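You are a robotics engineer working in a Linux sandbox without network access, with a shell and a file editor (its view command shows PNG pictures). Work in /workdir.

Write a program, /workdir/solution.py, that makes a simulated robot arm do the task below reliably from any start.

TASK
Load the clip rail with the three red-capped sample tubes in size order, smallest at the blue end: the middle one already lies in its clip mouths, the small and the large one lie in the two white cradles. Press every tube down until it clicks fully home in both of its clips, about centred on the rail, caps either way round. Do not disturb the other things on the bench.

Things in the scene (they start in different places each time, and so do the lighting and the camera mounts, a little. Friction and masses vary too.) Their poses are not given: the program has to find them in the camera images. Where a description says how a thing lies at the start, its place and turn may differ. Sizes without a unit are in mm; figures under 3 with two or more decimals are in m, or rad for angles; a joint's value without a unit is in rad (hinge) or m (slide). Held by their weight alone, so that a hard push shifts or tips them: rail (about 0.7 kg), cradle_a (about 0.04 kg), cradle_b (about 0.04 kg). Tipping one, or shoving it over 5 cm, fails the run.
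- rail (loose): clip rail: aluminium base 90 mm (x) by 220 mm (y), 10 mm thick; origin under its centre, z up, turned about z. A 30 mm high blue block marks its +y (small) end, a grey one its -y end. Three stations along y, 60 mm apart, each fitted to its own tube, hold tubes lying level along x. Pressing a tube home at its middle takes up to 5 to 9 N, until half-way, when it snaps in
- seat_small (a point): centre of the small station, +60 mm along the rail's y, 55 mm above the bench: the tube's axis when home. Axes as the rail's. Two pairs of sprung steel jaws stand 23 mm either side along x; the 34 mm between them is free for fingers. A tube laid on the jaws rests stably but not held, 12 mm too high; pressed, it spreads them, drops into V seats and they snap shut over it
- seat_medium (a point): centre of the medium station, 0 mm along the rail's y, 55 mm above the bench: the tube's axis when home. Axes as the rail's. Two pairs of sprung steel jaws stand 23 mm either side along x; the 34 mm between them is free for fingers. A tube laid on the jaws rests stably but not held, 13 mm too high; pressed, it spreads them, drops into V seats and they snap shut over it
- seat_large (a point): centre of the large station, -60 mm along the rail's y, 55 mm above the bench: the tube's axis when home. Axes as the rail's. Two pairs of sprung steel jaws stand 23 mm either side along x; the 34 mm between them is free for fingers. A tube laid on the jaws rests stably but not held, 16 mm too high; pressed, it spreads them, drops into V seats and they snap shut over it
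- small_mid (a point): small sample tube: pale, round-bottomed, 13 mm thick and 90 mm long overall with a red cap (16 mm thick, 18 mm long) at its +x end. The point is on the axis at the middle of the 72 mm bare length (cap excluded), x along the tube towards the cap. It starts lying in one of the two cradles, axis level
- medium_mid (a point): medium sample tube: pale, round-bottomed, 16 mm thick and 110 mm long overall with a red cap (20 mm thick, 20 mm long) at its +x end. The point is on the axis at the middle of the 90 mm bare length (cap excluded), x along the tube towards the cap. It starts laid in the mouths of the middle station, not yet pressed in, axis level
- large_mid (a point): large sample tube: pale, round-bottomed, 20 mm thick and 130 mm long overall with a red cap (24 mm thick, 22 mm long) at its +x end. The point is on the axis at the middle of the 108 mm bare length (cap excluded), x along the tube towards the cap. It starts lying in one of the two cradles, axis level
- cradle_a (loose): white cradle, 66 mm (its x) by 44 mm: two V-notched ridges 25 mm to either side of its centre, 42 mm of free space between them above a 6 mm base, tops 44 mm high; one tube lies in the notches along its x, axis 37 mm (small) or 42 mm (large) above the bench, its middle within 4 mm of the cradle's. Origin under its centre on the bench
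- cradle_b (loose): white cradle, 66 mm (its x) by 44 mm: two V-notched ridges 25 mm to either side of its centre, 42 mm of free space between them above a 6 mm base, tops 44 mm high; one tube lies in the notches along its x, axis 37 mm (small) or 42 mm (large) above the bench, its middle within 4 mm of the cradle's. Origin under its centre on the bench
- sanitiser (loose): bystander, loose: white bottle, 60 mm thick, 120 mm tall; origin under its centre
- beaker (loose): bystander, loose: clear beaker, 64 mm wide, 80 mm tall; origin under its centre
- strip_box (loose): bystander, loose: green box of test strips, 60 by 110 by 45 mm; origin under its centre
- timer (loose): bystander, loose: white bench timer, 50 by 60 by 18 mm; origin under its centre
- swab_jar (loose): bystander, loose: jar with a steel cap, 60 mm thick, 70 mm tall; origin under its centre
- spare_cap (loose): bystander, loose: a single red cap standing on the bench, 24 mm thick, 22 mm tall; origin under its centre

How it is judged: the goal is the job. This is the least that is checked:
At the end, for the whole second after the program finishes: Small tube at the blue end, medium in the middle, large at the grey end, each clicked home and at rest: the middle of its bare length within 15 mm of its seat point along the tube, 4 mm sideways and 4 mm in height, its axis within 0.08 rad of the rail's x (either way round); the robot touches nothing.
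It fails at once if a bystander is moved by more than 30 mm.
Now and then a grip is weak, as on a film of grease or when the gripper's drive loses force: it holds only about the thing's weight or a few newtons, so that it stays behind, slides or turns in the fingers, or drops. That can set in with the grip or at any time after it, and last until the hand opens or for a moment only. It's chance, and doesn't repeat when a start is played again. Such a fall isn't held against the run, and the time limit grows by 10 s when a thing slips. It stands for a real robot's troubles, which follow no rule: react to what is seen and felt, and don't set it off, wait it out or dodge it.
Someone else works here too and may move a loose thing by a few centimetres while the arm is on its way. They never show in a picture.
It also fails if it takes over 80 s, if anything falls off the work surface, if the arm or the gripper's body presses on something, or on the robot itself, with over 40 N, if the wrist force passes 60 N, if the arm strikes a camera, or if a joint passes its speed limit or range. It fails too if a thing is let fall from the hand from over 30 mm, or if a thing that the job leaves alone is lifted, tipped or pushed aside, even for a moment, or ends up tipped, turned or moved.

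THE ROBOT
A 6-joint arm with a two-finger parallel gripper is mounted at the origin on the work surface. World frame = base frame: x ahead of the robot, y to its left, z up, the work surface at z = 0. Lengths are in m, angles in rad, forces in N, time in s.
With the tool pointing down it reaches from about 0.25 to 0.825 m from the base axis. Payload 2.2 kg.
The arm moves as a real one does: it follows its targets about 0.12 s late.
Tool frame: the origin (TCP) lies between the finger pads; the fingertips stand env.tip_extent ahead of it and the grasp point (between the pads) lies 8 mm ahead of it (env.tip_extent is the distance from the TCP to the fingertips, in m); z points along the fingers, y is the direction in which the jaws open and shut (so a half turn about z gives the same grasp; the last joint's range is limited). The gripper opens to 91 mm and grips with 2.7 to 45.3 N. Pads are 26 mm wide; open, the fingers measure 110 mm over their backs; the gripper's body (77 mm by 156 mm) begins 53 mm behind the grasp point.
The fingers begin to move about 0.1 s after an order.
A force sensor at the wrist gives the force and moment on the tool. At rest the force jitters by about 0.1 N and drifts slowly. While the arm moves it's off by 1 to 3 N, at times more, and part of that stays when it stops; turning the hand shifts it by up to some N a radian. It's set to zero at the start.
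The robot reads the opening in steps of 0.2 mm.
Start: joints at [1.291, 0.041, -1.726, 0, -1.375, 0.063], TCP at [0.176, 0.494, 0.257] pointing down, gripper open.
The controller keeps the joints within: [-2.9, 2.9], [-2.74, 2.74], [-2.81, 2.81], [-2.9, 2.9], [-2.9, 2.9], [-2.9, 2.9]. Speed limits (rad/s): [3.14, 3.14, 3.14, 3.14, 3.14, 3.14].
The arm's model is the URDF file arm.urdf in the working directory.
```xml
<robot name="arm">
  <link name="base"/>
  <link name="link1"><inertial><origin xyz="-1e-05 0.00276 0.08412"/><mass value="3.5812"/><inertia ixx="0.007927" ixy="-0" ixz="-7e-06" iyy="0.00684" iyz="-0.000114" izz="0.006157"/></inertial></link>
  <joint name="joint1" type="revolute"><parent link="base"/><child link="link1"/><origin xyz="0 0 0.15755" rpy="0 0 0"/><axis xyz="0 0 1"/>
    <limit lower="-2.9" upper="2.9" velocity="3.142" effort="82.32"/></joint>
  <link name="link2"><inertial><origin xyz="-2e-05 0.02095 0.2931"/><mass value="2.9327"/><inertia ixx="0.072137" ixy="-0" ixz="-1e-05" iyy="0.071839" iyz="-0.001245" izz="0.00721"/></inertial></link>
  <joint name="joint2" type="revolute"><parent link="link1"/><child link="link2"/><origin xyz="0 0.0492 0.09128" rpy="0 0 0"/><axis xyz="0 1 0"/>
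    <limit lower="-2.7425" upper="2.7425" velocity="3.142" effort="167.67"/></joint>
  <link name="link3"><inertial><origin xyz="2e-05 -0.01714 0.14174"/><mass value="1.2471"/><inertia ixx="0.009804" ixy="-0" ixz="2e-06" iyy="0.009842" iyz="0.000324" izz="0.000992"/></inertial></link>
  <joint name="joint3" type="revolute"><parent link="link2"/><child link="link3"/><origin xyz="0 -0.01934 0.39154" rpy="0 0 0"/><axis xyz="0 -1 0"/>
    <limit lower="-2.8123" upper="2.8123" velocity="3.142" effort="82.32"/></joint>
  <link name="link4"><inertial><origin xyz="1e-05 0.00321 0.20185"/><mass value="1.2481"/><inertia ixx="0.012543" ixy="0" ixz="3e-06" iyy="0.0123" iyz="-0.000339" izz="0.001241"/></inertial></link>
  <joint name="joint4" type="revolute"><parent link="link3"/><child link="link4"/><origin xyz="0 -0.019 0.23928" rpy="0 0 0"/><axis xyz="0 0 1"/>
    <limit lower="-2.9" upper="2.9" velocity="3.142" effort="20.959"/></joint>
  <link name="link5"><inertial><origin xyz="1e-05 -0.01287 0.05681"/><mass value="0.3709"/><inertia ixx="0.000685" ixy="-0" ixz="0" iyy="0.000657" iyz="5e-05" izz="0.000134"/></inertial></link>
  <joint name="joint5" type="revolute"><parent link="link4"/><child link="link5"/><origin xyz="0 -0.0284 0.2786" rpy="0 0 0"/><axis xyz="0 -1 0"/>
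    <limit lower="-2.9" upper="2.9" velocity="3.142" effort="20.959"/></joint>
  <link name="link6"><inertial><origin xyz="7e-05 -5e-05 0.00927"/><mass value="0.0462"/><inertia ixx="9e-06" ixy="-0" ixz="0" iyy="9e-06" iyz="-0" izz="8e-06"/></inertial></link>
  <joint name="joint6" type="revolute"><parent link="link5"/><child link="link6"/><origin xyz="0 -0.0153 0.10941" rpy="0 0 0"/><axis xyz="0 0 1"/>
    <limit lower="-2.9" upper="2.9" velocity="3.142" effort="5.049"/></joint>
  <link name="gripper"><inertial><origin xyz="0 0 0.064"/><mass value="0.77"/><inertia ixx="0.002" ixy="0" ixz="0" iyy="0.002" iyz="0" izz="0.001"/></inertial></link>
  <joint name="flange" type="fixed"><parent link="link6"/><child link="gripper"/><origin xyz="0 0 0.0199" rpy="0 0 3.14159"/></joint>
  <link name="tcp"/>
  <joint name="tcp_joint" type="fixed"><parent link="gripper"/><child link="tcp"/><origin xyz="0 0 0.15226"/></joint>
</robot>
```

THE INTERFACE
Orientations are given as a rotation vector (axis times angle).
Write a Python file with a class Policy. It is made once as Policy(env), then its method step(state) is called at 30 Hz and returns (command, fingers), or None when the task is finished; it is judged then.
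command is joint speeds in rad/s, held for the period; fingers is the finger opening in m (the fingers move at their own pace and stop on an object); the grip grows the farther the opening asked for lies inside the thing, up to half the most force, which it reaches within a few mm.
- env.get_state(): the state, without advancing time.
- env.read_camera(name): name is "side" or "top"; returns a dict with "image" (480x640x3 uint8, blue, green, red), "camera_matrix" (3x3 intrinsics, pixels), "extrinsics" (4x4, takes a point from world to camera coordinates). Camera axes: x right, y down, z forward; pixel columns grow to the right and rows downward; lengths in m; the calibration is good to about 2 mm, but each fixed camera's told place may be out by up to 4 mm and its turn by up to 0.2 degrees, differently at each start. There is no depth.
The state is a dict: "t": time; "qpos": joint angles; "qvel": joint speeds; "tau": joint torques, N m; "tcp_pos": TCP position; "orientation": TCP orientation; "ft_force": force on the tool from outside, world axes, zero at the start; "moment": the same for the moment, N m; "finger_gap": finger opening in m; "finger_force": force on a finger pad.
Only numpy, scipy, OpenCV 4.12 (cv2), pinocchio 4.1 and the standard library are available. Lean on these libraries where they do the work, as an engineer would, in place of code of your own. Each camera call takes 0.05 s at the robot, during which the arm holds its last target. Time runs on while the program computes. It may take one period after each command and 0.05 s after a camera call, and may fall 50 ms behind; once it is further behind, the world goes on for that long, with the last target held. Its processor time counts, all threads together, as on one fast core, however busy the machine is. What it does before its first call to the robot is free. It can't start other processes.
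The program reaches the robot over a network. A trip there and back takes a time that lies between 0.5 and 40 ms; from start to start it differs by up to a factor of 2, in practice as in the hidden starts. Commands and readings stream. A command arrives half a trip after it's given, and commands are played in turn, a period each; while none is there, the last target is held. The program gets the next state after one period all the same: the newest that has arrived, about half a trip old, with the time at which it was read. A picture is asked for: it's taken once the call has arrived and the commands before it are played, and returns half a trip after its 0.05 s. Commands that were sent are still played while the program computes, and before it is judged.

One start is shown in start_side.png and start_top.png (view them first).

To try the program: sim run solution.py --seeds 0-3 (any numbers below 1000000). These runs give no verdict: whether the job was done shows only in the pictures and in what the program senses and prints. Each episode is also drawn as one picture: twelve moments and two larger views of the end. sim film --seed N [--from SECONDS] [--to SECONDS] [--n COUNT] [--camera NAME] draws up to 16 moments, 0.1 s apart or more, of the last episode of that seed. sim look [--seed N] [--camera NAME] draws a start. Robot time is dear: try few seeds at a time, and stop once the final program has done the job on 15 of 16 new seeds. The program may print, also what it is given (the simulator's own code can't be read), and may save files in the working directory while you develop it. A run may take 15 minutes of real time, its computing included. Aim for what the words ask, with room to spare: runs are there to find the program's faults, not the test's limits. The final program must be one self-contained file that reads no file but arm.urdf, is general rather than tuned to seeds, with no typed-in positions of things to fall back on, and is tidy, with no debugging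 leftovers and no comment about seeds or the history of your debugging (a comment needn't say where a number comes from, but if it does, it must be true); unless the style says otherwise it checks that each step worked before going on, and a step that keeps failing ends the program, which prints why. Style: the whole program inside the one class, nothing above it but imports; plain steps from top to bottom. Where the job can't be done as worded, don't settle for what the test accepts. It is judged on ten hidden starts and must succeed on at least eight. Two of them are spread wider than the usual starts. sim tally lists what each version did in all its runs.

View /workdir/start_side.png

View /workdir/start_top.png

```bash
cd /workdir; ls -la; sim --help; sim run --help; sim look --help; sim film --help; nproc; python3 -c "import matplotlib; print(1)"
```

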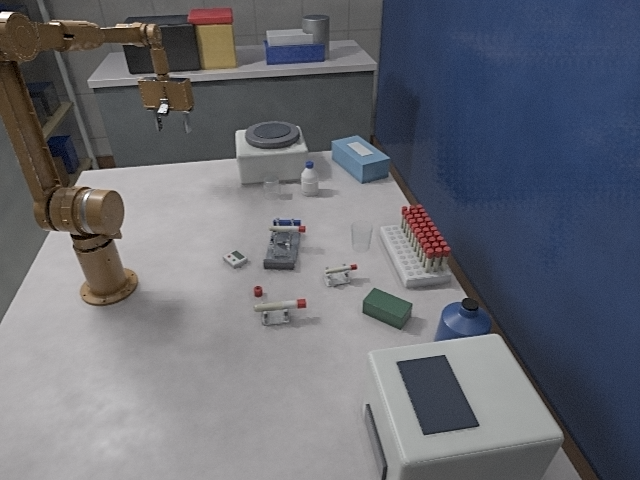

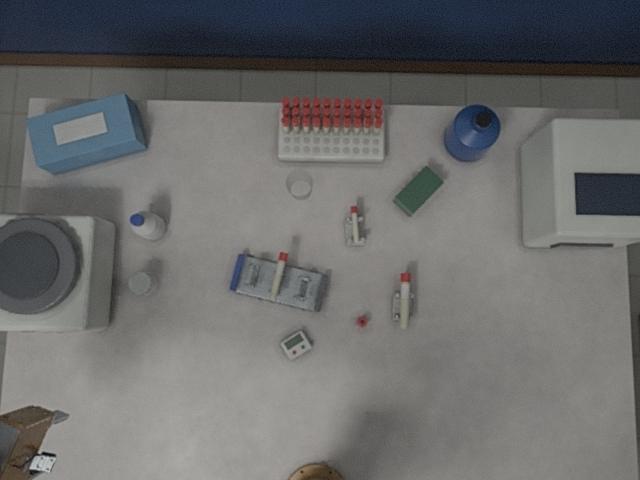

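```text
total 812
drwxr-xr-x  3 agent agent   4096 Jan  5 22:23 .
drwxr-xr-x 23 root  root    4096 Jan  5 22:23 ..
-rw-r--r--  1 agent agent   3023 Jan  1  1970 arm.urdf
drwxr-xr-x  2 agent agent   4096 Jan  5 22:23 pics
-rw-r--r--  1 agent agent 414749 Jan  1  1970 start_side.png
-rw-r--r--  1 agent agent 396182 Jan  1  1970 start_top.png
usage: sim [-h] {run,look,film,tally} ...

positional arguments:
  {run,look,film,tally}

options:
  -h, --help            show this help message and exit
usage: sim run [-h] [--seeds SEEDS] [--film] program

positional arguments:
  program

options:
  -h, --help     show this help message and exit
  --seeds SEEDS
  --film
usage: sim look [-h] [--seed SEED] [--camera CAMERA]

options:
  -h, --help       show this help message and exit
  --seed SEED
  --camera CAMERA
usage: sim film [-h] [--seed SEED] [--from START] [--to STOP] [--n N]
                [--camera CAMERA]

options:
  -h, --help       show this help message and exit
  --seed SEED
  --from START
  --to STOP
  --n N
  --camera CAMERA
4
Traceback (most recent call last):
  File "<string>", line 1, in <module>
    import matplotlib; print(1)
    ^^^^^^^^^^^^^^^^^
ModuleNotFoundError: No module named 'matplotlib'
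```

```bash
cd /workdir; mkdir -p data; cat > grab.py <<'E'
import numpy as np, pickle, os, time
class Policy:
    def __init__(s, env):
        s.env=env
    def step(s, st):
        e=s.env
        d={'st':st,'tip':e.tip_extent,'top':[e.read_camera('top') for i in range(4)],'side':[e.read_camera('side') for i in range(4)]}
        n=len([f for f in os.listdir('data') if f.startswith('s')])
        pickle.dump(d,open('data/s_%08d.pkl'%(abs(hash(d['top'][0]['extrinsics'].tobytes()))%10**8),'wb'))
        np.set_printoptions(precision=4,suppress=True)
        print(abs(hash(d['top'][0]['extrinsics'].tobytes()))%10**8)
        print(st,e.tip_extent,[a for a in dir(e) if a[0]!='_'])
        for c in('top','side'): print(d[c][0]['camera_matrix'],np.linalg.inv(d[c][0]['extrinsics']))
        return None
E
time sim run grab.py --seeds 0-1; sim look --seed 2; ls pics data
```

```text
seed 0: ran (1.98 s)
  peaks (forces smoothed over 0.04 s; joint_speed as a share of its limit): {'wrist_N': 0.01, 'joint_speed': 0.0}
  printed:
    61284853
    {'t': 0.0, 'qpos': array([ 1.2906,  0.0416, -1.7271,  0.0001, -1.3746,  0.0626]), 'qvel': array([ 0.0008, -0.0004, -0.0018, -0.0006, -0.0009, -0.    ]), 'tau': array([  0.0088, -13.7708,  12.7665,  -0.4697,  -0.0177,   0.0042]), 'tcp_pos': array([0.1763, 0.4941, 0.2566]), 'orientation': array([ 2.567 ,  1.8094, -0.0022]), 'ft_force': array([0., 0., 0.]), 'moment': array([-0.    , -0.0005,  0.0003]), 'finger_force': 0.0, 'finger_gap': 0.09125599999999999} 0.019 ['PlanningError', 'get_state', 'read_camera', 'tip_extent']
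    [[493.5759   0.     327.3548]
     [  0.     493.5759 249.6014]
     [  0.       0.       1.    ]] [[ 0.0124 -0.9903  0.1387  0.4168]
     [-0.9999 -0.0123  0.0015 -0.0198]
     [ 0.0002 -0.1387 -0.9903  1.2138]
     [ 0.      0.      0.      1.    ]]
    [[459.22     0.     316.0491]
     [  0.     459.22   242.3827]
     [  0.       0.       1.    ]] [[ 0.9831 -0.1187  0.1394  0.3993]
     [-0.1828 -0.5927  0.7844 -1.0365]
     [-0.0105 -0.7966 -0.6044  0.8524]
     [ 0.      0.      0.      1.    ]]
seed 1: ran (1.89 s)
  peaks (forces smoothed over 0.04 s; joint_speed as a share of its limit): {'wrist_N': 0.01, 'joint_speed': 0.0}
  printed:
    1927562
    {'t': 0.0, 'qpos': array([ 1.2906,  0.0416, -1.7271,  0.0001, -1.3746,  0.0626]), 'qvel': array([-0.0002,  0.0003, -0.0016, -0.    ,  0.0019,  0.0012]), 'tau': array([  0.0111, -13.7849,  12.7718,  -0.4681,  -0.0058,   0.01  ]), 'tcp_pos': array([0.1763, 0.4941, 0.2566]), 'orientation': array([ 2.567 ,  1.8094, -0.0022]), 'ft_force': array([0., 0., 0.]), 'moment': array([0.0058, 0.0038, 0.0022]), 'finger_force': 0.0, 'finger_gap': 0.09125599999999999} 0.019 ['PlanningError', 'get_state', 'read_camera', 'tip_extent']
    [[493.5759   0.     327.3548]
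     [  0.     493.5759 249.6014]
     [  0.       0.       1.    ]] [[ 0.0141 -0.9896  0.1429  0.4186]
     [-0.9995 -0.0179 -0.0252  0.0001]
     [ 0.0275 -0.1425 -0.9894  1.1973]
     [ 0.      0.      0.      1.    ]]
    [[459.22     0.     316.0491]
     [  0.     459.22   242.3827]
     [  0.       0.       1.    ]] [[ 0.9891 -0.0921  0.1151  0.4157]
     [-0.1473 -0.5881  0.7953 -1.0389]
     [-0.0056 -0.8035 -0.5952  0.848 ]
     [ 0.      0.      0.      1.    ]]
2 run
picture: /workdir/pics/look_1.png
data:
s_01927562.pkl
s_61284853.pkl

pics:
look_1.png

real	0m4.458s
user	0m0.027s
sys	0m0.000s
```

```bash
cd /workdir; sed -i '/print(st/d;/for c in/d' grab.py; sim run grab.py --seeds 2-15 | grep -A0 -E '^ +[0-9]+$|seed' | paste - - > ids.txt; cat ids.txt
cat > ren.py <<'E'
import os,re,pickle,cv2,numpy as np
m={0:61284853,1:1927562}
for l in open('ids.txt'):
    m[int(re.findall(r'seed (\d+)',l)[0])]=int(l.split()[-1])
for k,v in m.items(): os.rename('data/s_%08d.pkl'%v,'data/%d.pkl'%k)
D=[pickle.load(open('data/%d.pkl'%k,'rb')) for k in range(16)]
for c,(y0,y1,x0,x1) in (('top',(80,440,90,570)),('side',(100,400,100,500))):
    cv2.imwrite('pics/all_%s.png'%c,np.vstack([np.hstack([D[4*i+j][c][0]['image'][y0:y1,x0:x1] for j in range(4)]) for i in range(4)]))
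E
python3 ren.py
```

View /workdir/pics/all_top.png

View /workdir/pics/all_side.png

View /workdir/pics/look_1.png

```text
seed 2: ran (1.88 s)	--
    75338870	seed 3: ran (1.89 s)
--	    31922192
seed 4: ran (1.92 s)	--
    91360221	seed 5: ran (2.02 s)
--	    7761549
seed 6: ran (1.91 s)	--
    62941712	seed 7: ran (1.92 s)
--	    97557055
seed 8: ran (2.01 s)	--
    79517240	seed 9: ran (1.89 s)
--	    56868581
seed 10: ran (1.93 s)	--
    7851585	seed 11: ran (1.88 s)
--	    79708191
seed 12: ran (1.89 s)	--
    60554546	seed 13: ran (1.92 s)
--	    24034833
seed 14: ran (1.91 s)	--
    23349338	seed 15: ran (1.89 s)
--	    11711045
Traceback (most recent call last):
  File "/workdir/ren.py", line 4, in <module>
    m[int(re.findall(r'seed (\d+)',l)[0])]=int(l.split()[-1])
                                           ~~~^^^^^^^^^^^^^^^
ValueError: invalid literal for int() with base 10: '--'
```

```text
The path /workdir/pics/all_top.png does not exist. Please provide a valid path.
```

```text
The path /workdir/pics/all_side.png does not exist. Please provide a valid path.
```

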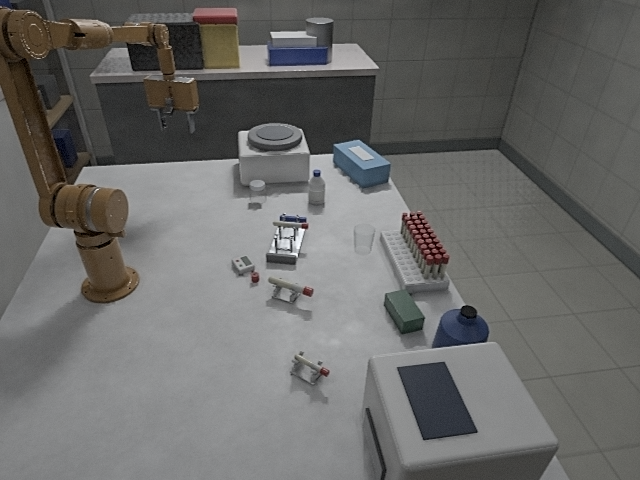

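```bash
cd /workdir; python3 - <<'E'
s=open('ren.py').read()
a=s.index("for l in");b=s.index("for k,v")
s=s[:a]+"for i,v in enumerate(re.findall(r'\\d{6,}',open('ids.txt').read())): m[i+2]=int(v)\n"+s[b:]
exec(s)
E
```

View /workdir/pics/all_top.png

View /workdir/pics/all_side.png

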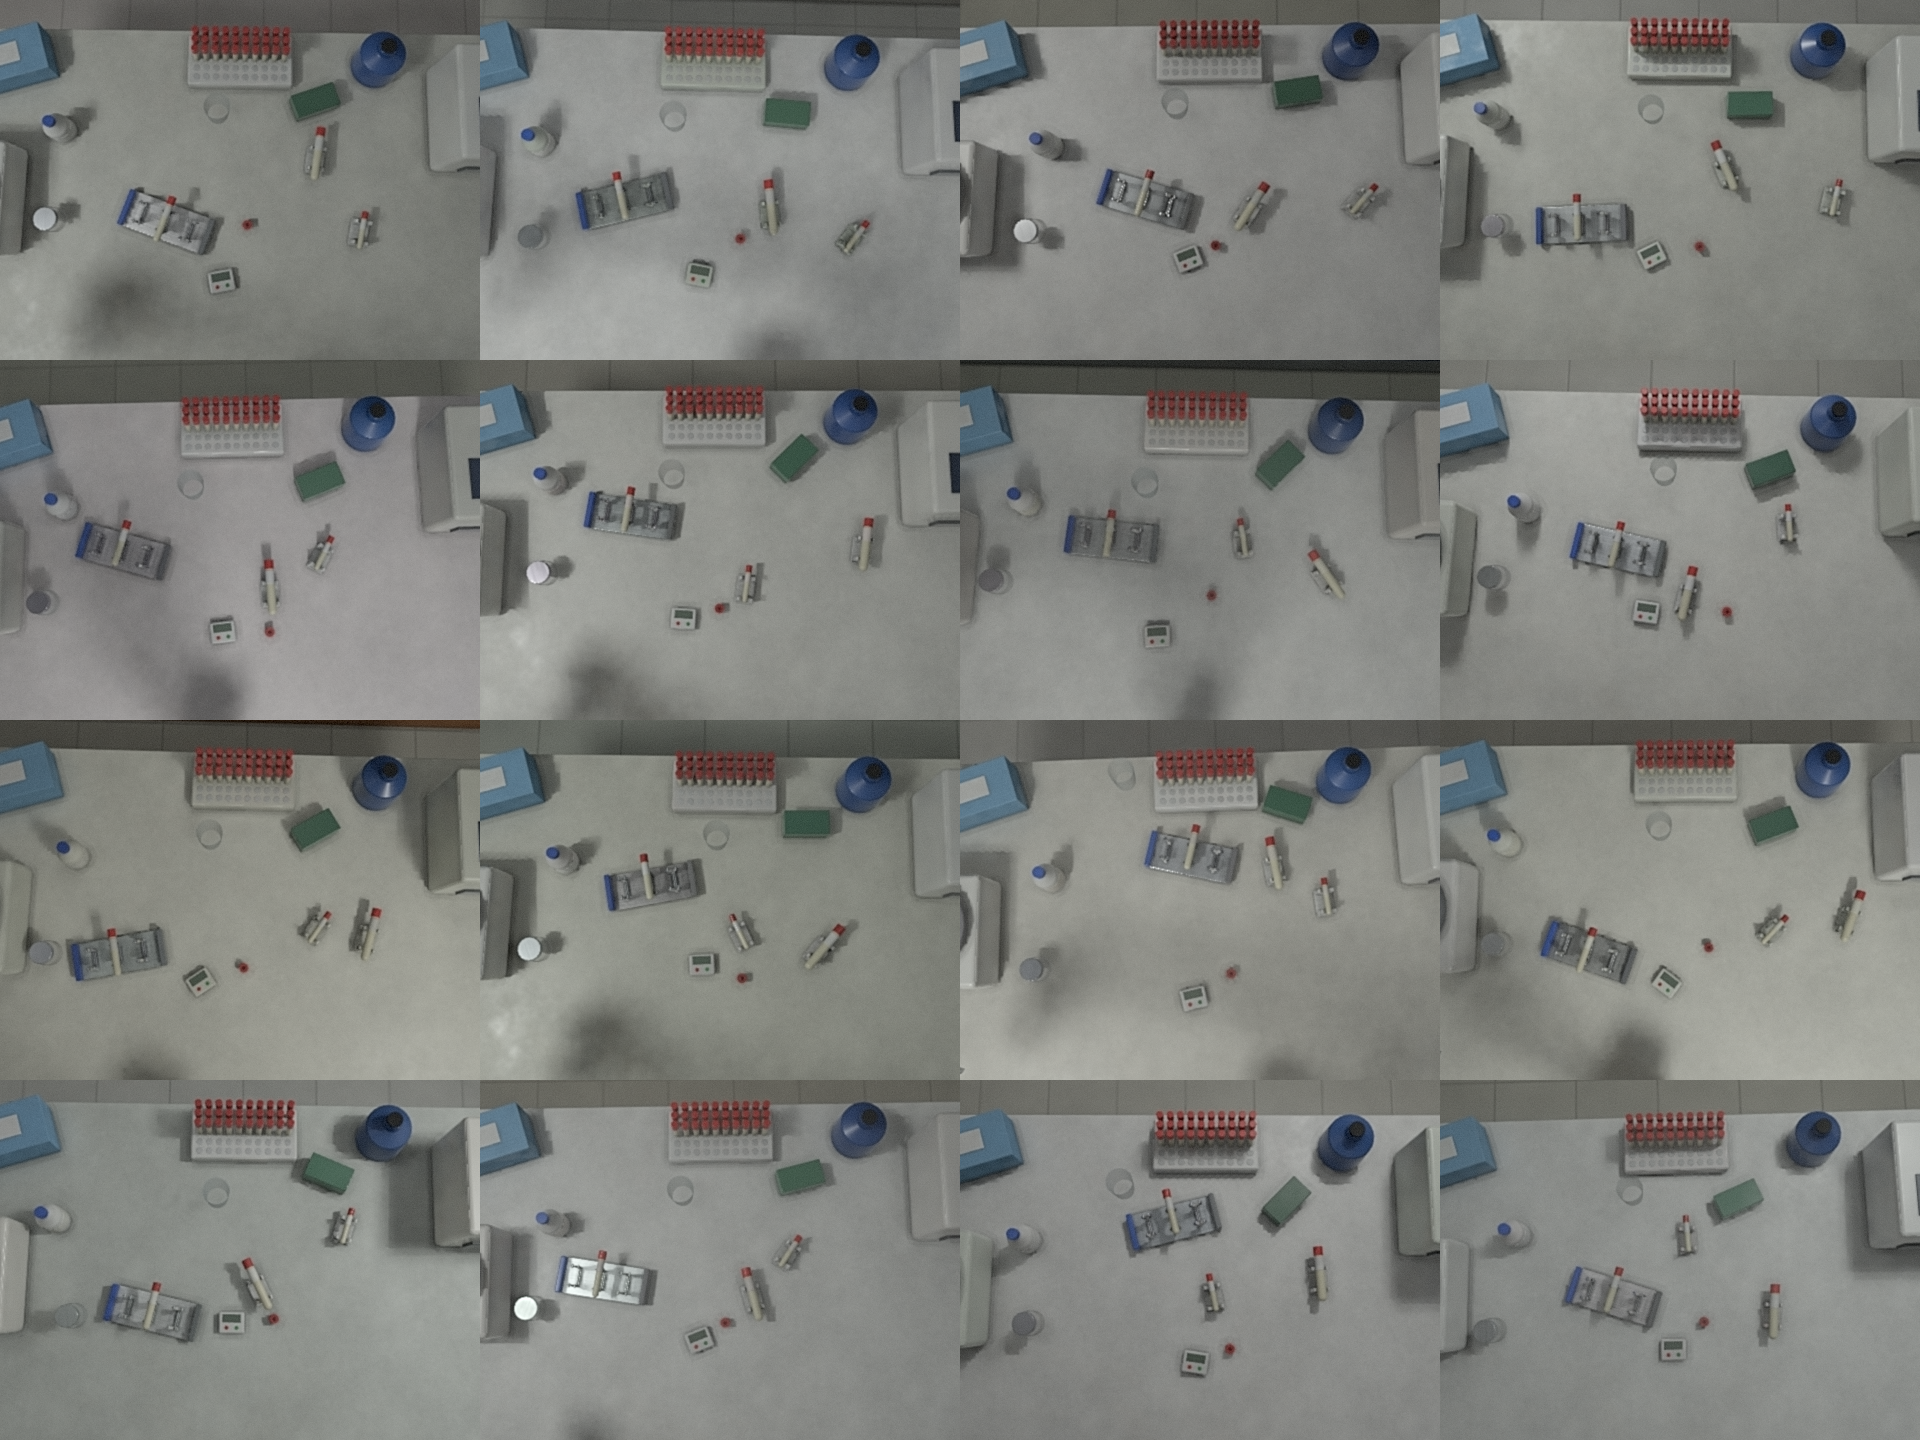

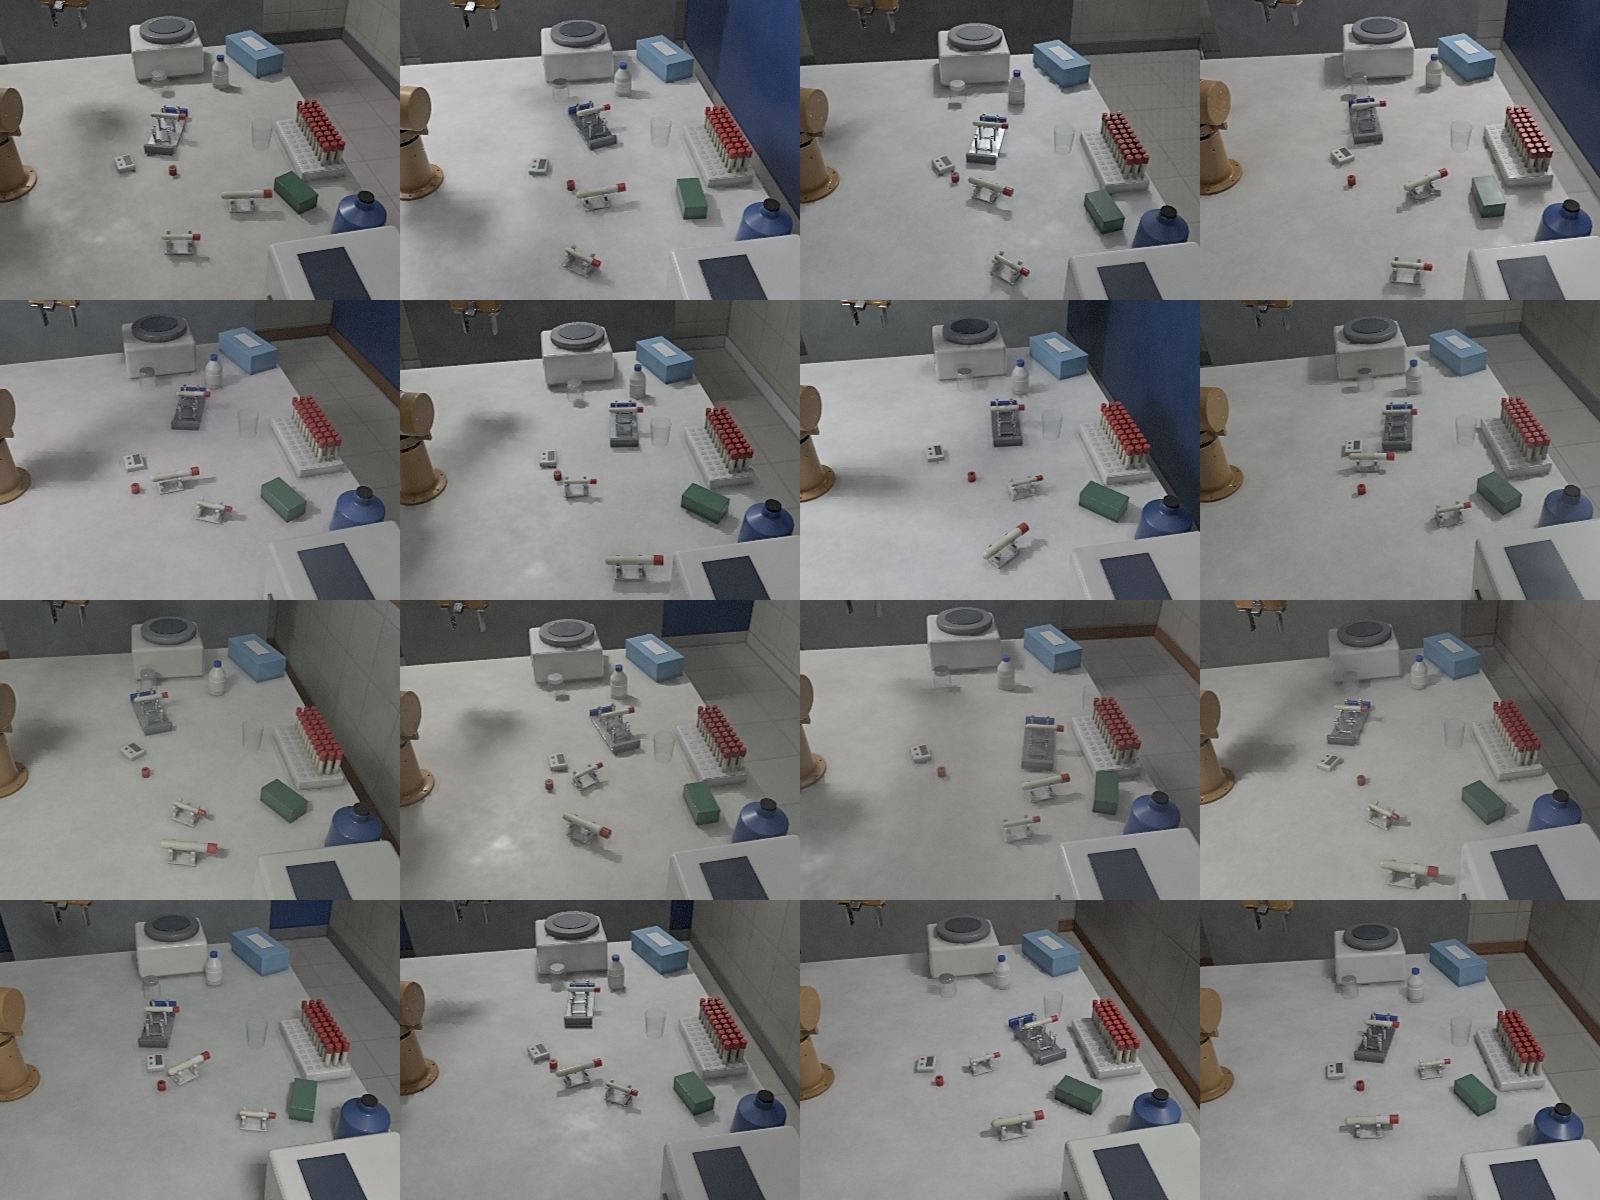

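```bash
cd /workdir; cat > lib.py <<'E'
import pickle,cv2,numpy as np
np.set_printoptions(precision=4,suppress=True,linewidth=160)
def load(k): return pickle.load(open('data/%s.pkl'%k,'rb'))
def avg(d,c): return np.mean([f['image'] for f in d[c]],0).astype(np.float32)
E
python3 - <<'E'
from lib import *
rows=[]
for k,(x,y) in ((1,(170,230)),(7,(205,210)),(13,(150,220))):
    d=load(k); a=avg(d,'top')[y:y+130,x:x+280]; b=d['top'][0]['image'][y:y+130,x:x+280]
    print(np.std([f['image'].astype(float) for f in d['top']],0,ddof=1).mean((0,1)))
    yb=((a[...,2]+a[...,1])/2-a[...,0])/a.mean(2)
    rows.append(np.hstack([a*1.4,np.repeat((yb*700+80)[...,None],3,2)]))
cv2.imwrite('pics/z.png',cv2.resize(np.vstack(rows),None,fx=3.5,fy=3.5,interpolation=cv2.INTER_CUBIC))
rows=[]
for k,(x,y) in ((1,(250,190)),(7,(230,190)),(13,(230,170)),(14,(260,200))):
    d=load(k); a=avg(d,'side')[y:y+130,x:x+120]
    rows.append(a*1.3)
cv2.imwrite('pics/z2.png',cv2.resize(np.vstack([np.hstack(rows[:2]),np.hstack(rows[2:])]),None,fx=6,fy=6,interpolation=cv2.INTER_CUBIC))
E
```

View /workdir/pics/z.png

View /workdir/pics/z2.png

```text
[2.1821 2.1862 2.187 ]
[1.9453 1.9476 1.9467]
[1.9787 1.9801 1.9794]
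[ WARN:0@0.168] global loadsave.cpp:1063 imwrite_ Unsupported depth image for selected encoder is fallbacked to CV_8U.
```

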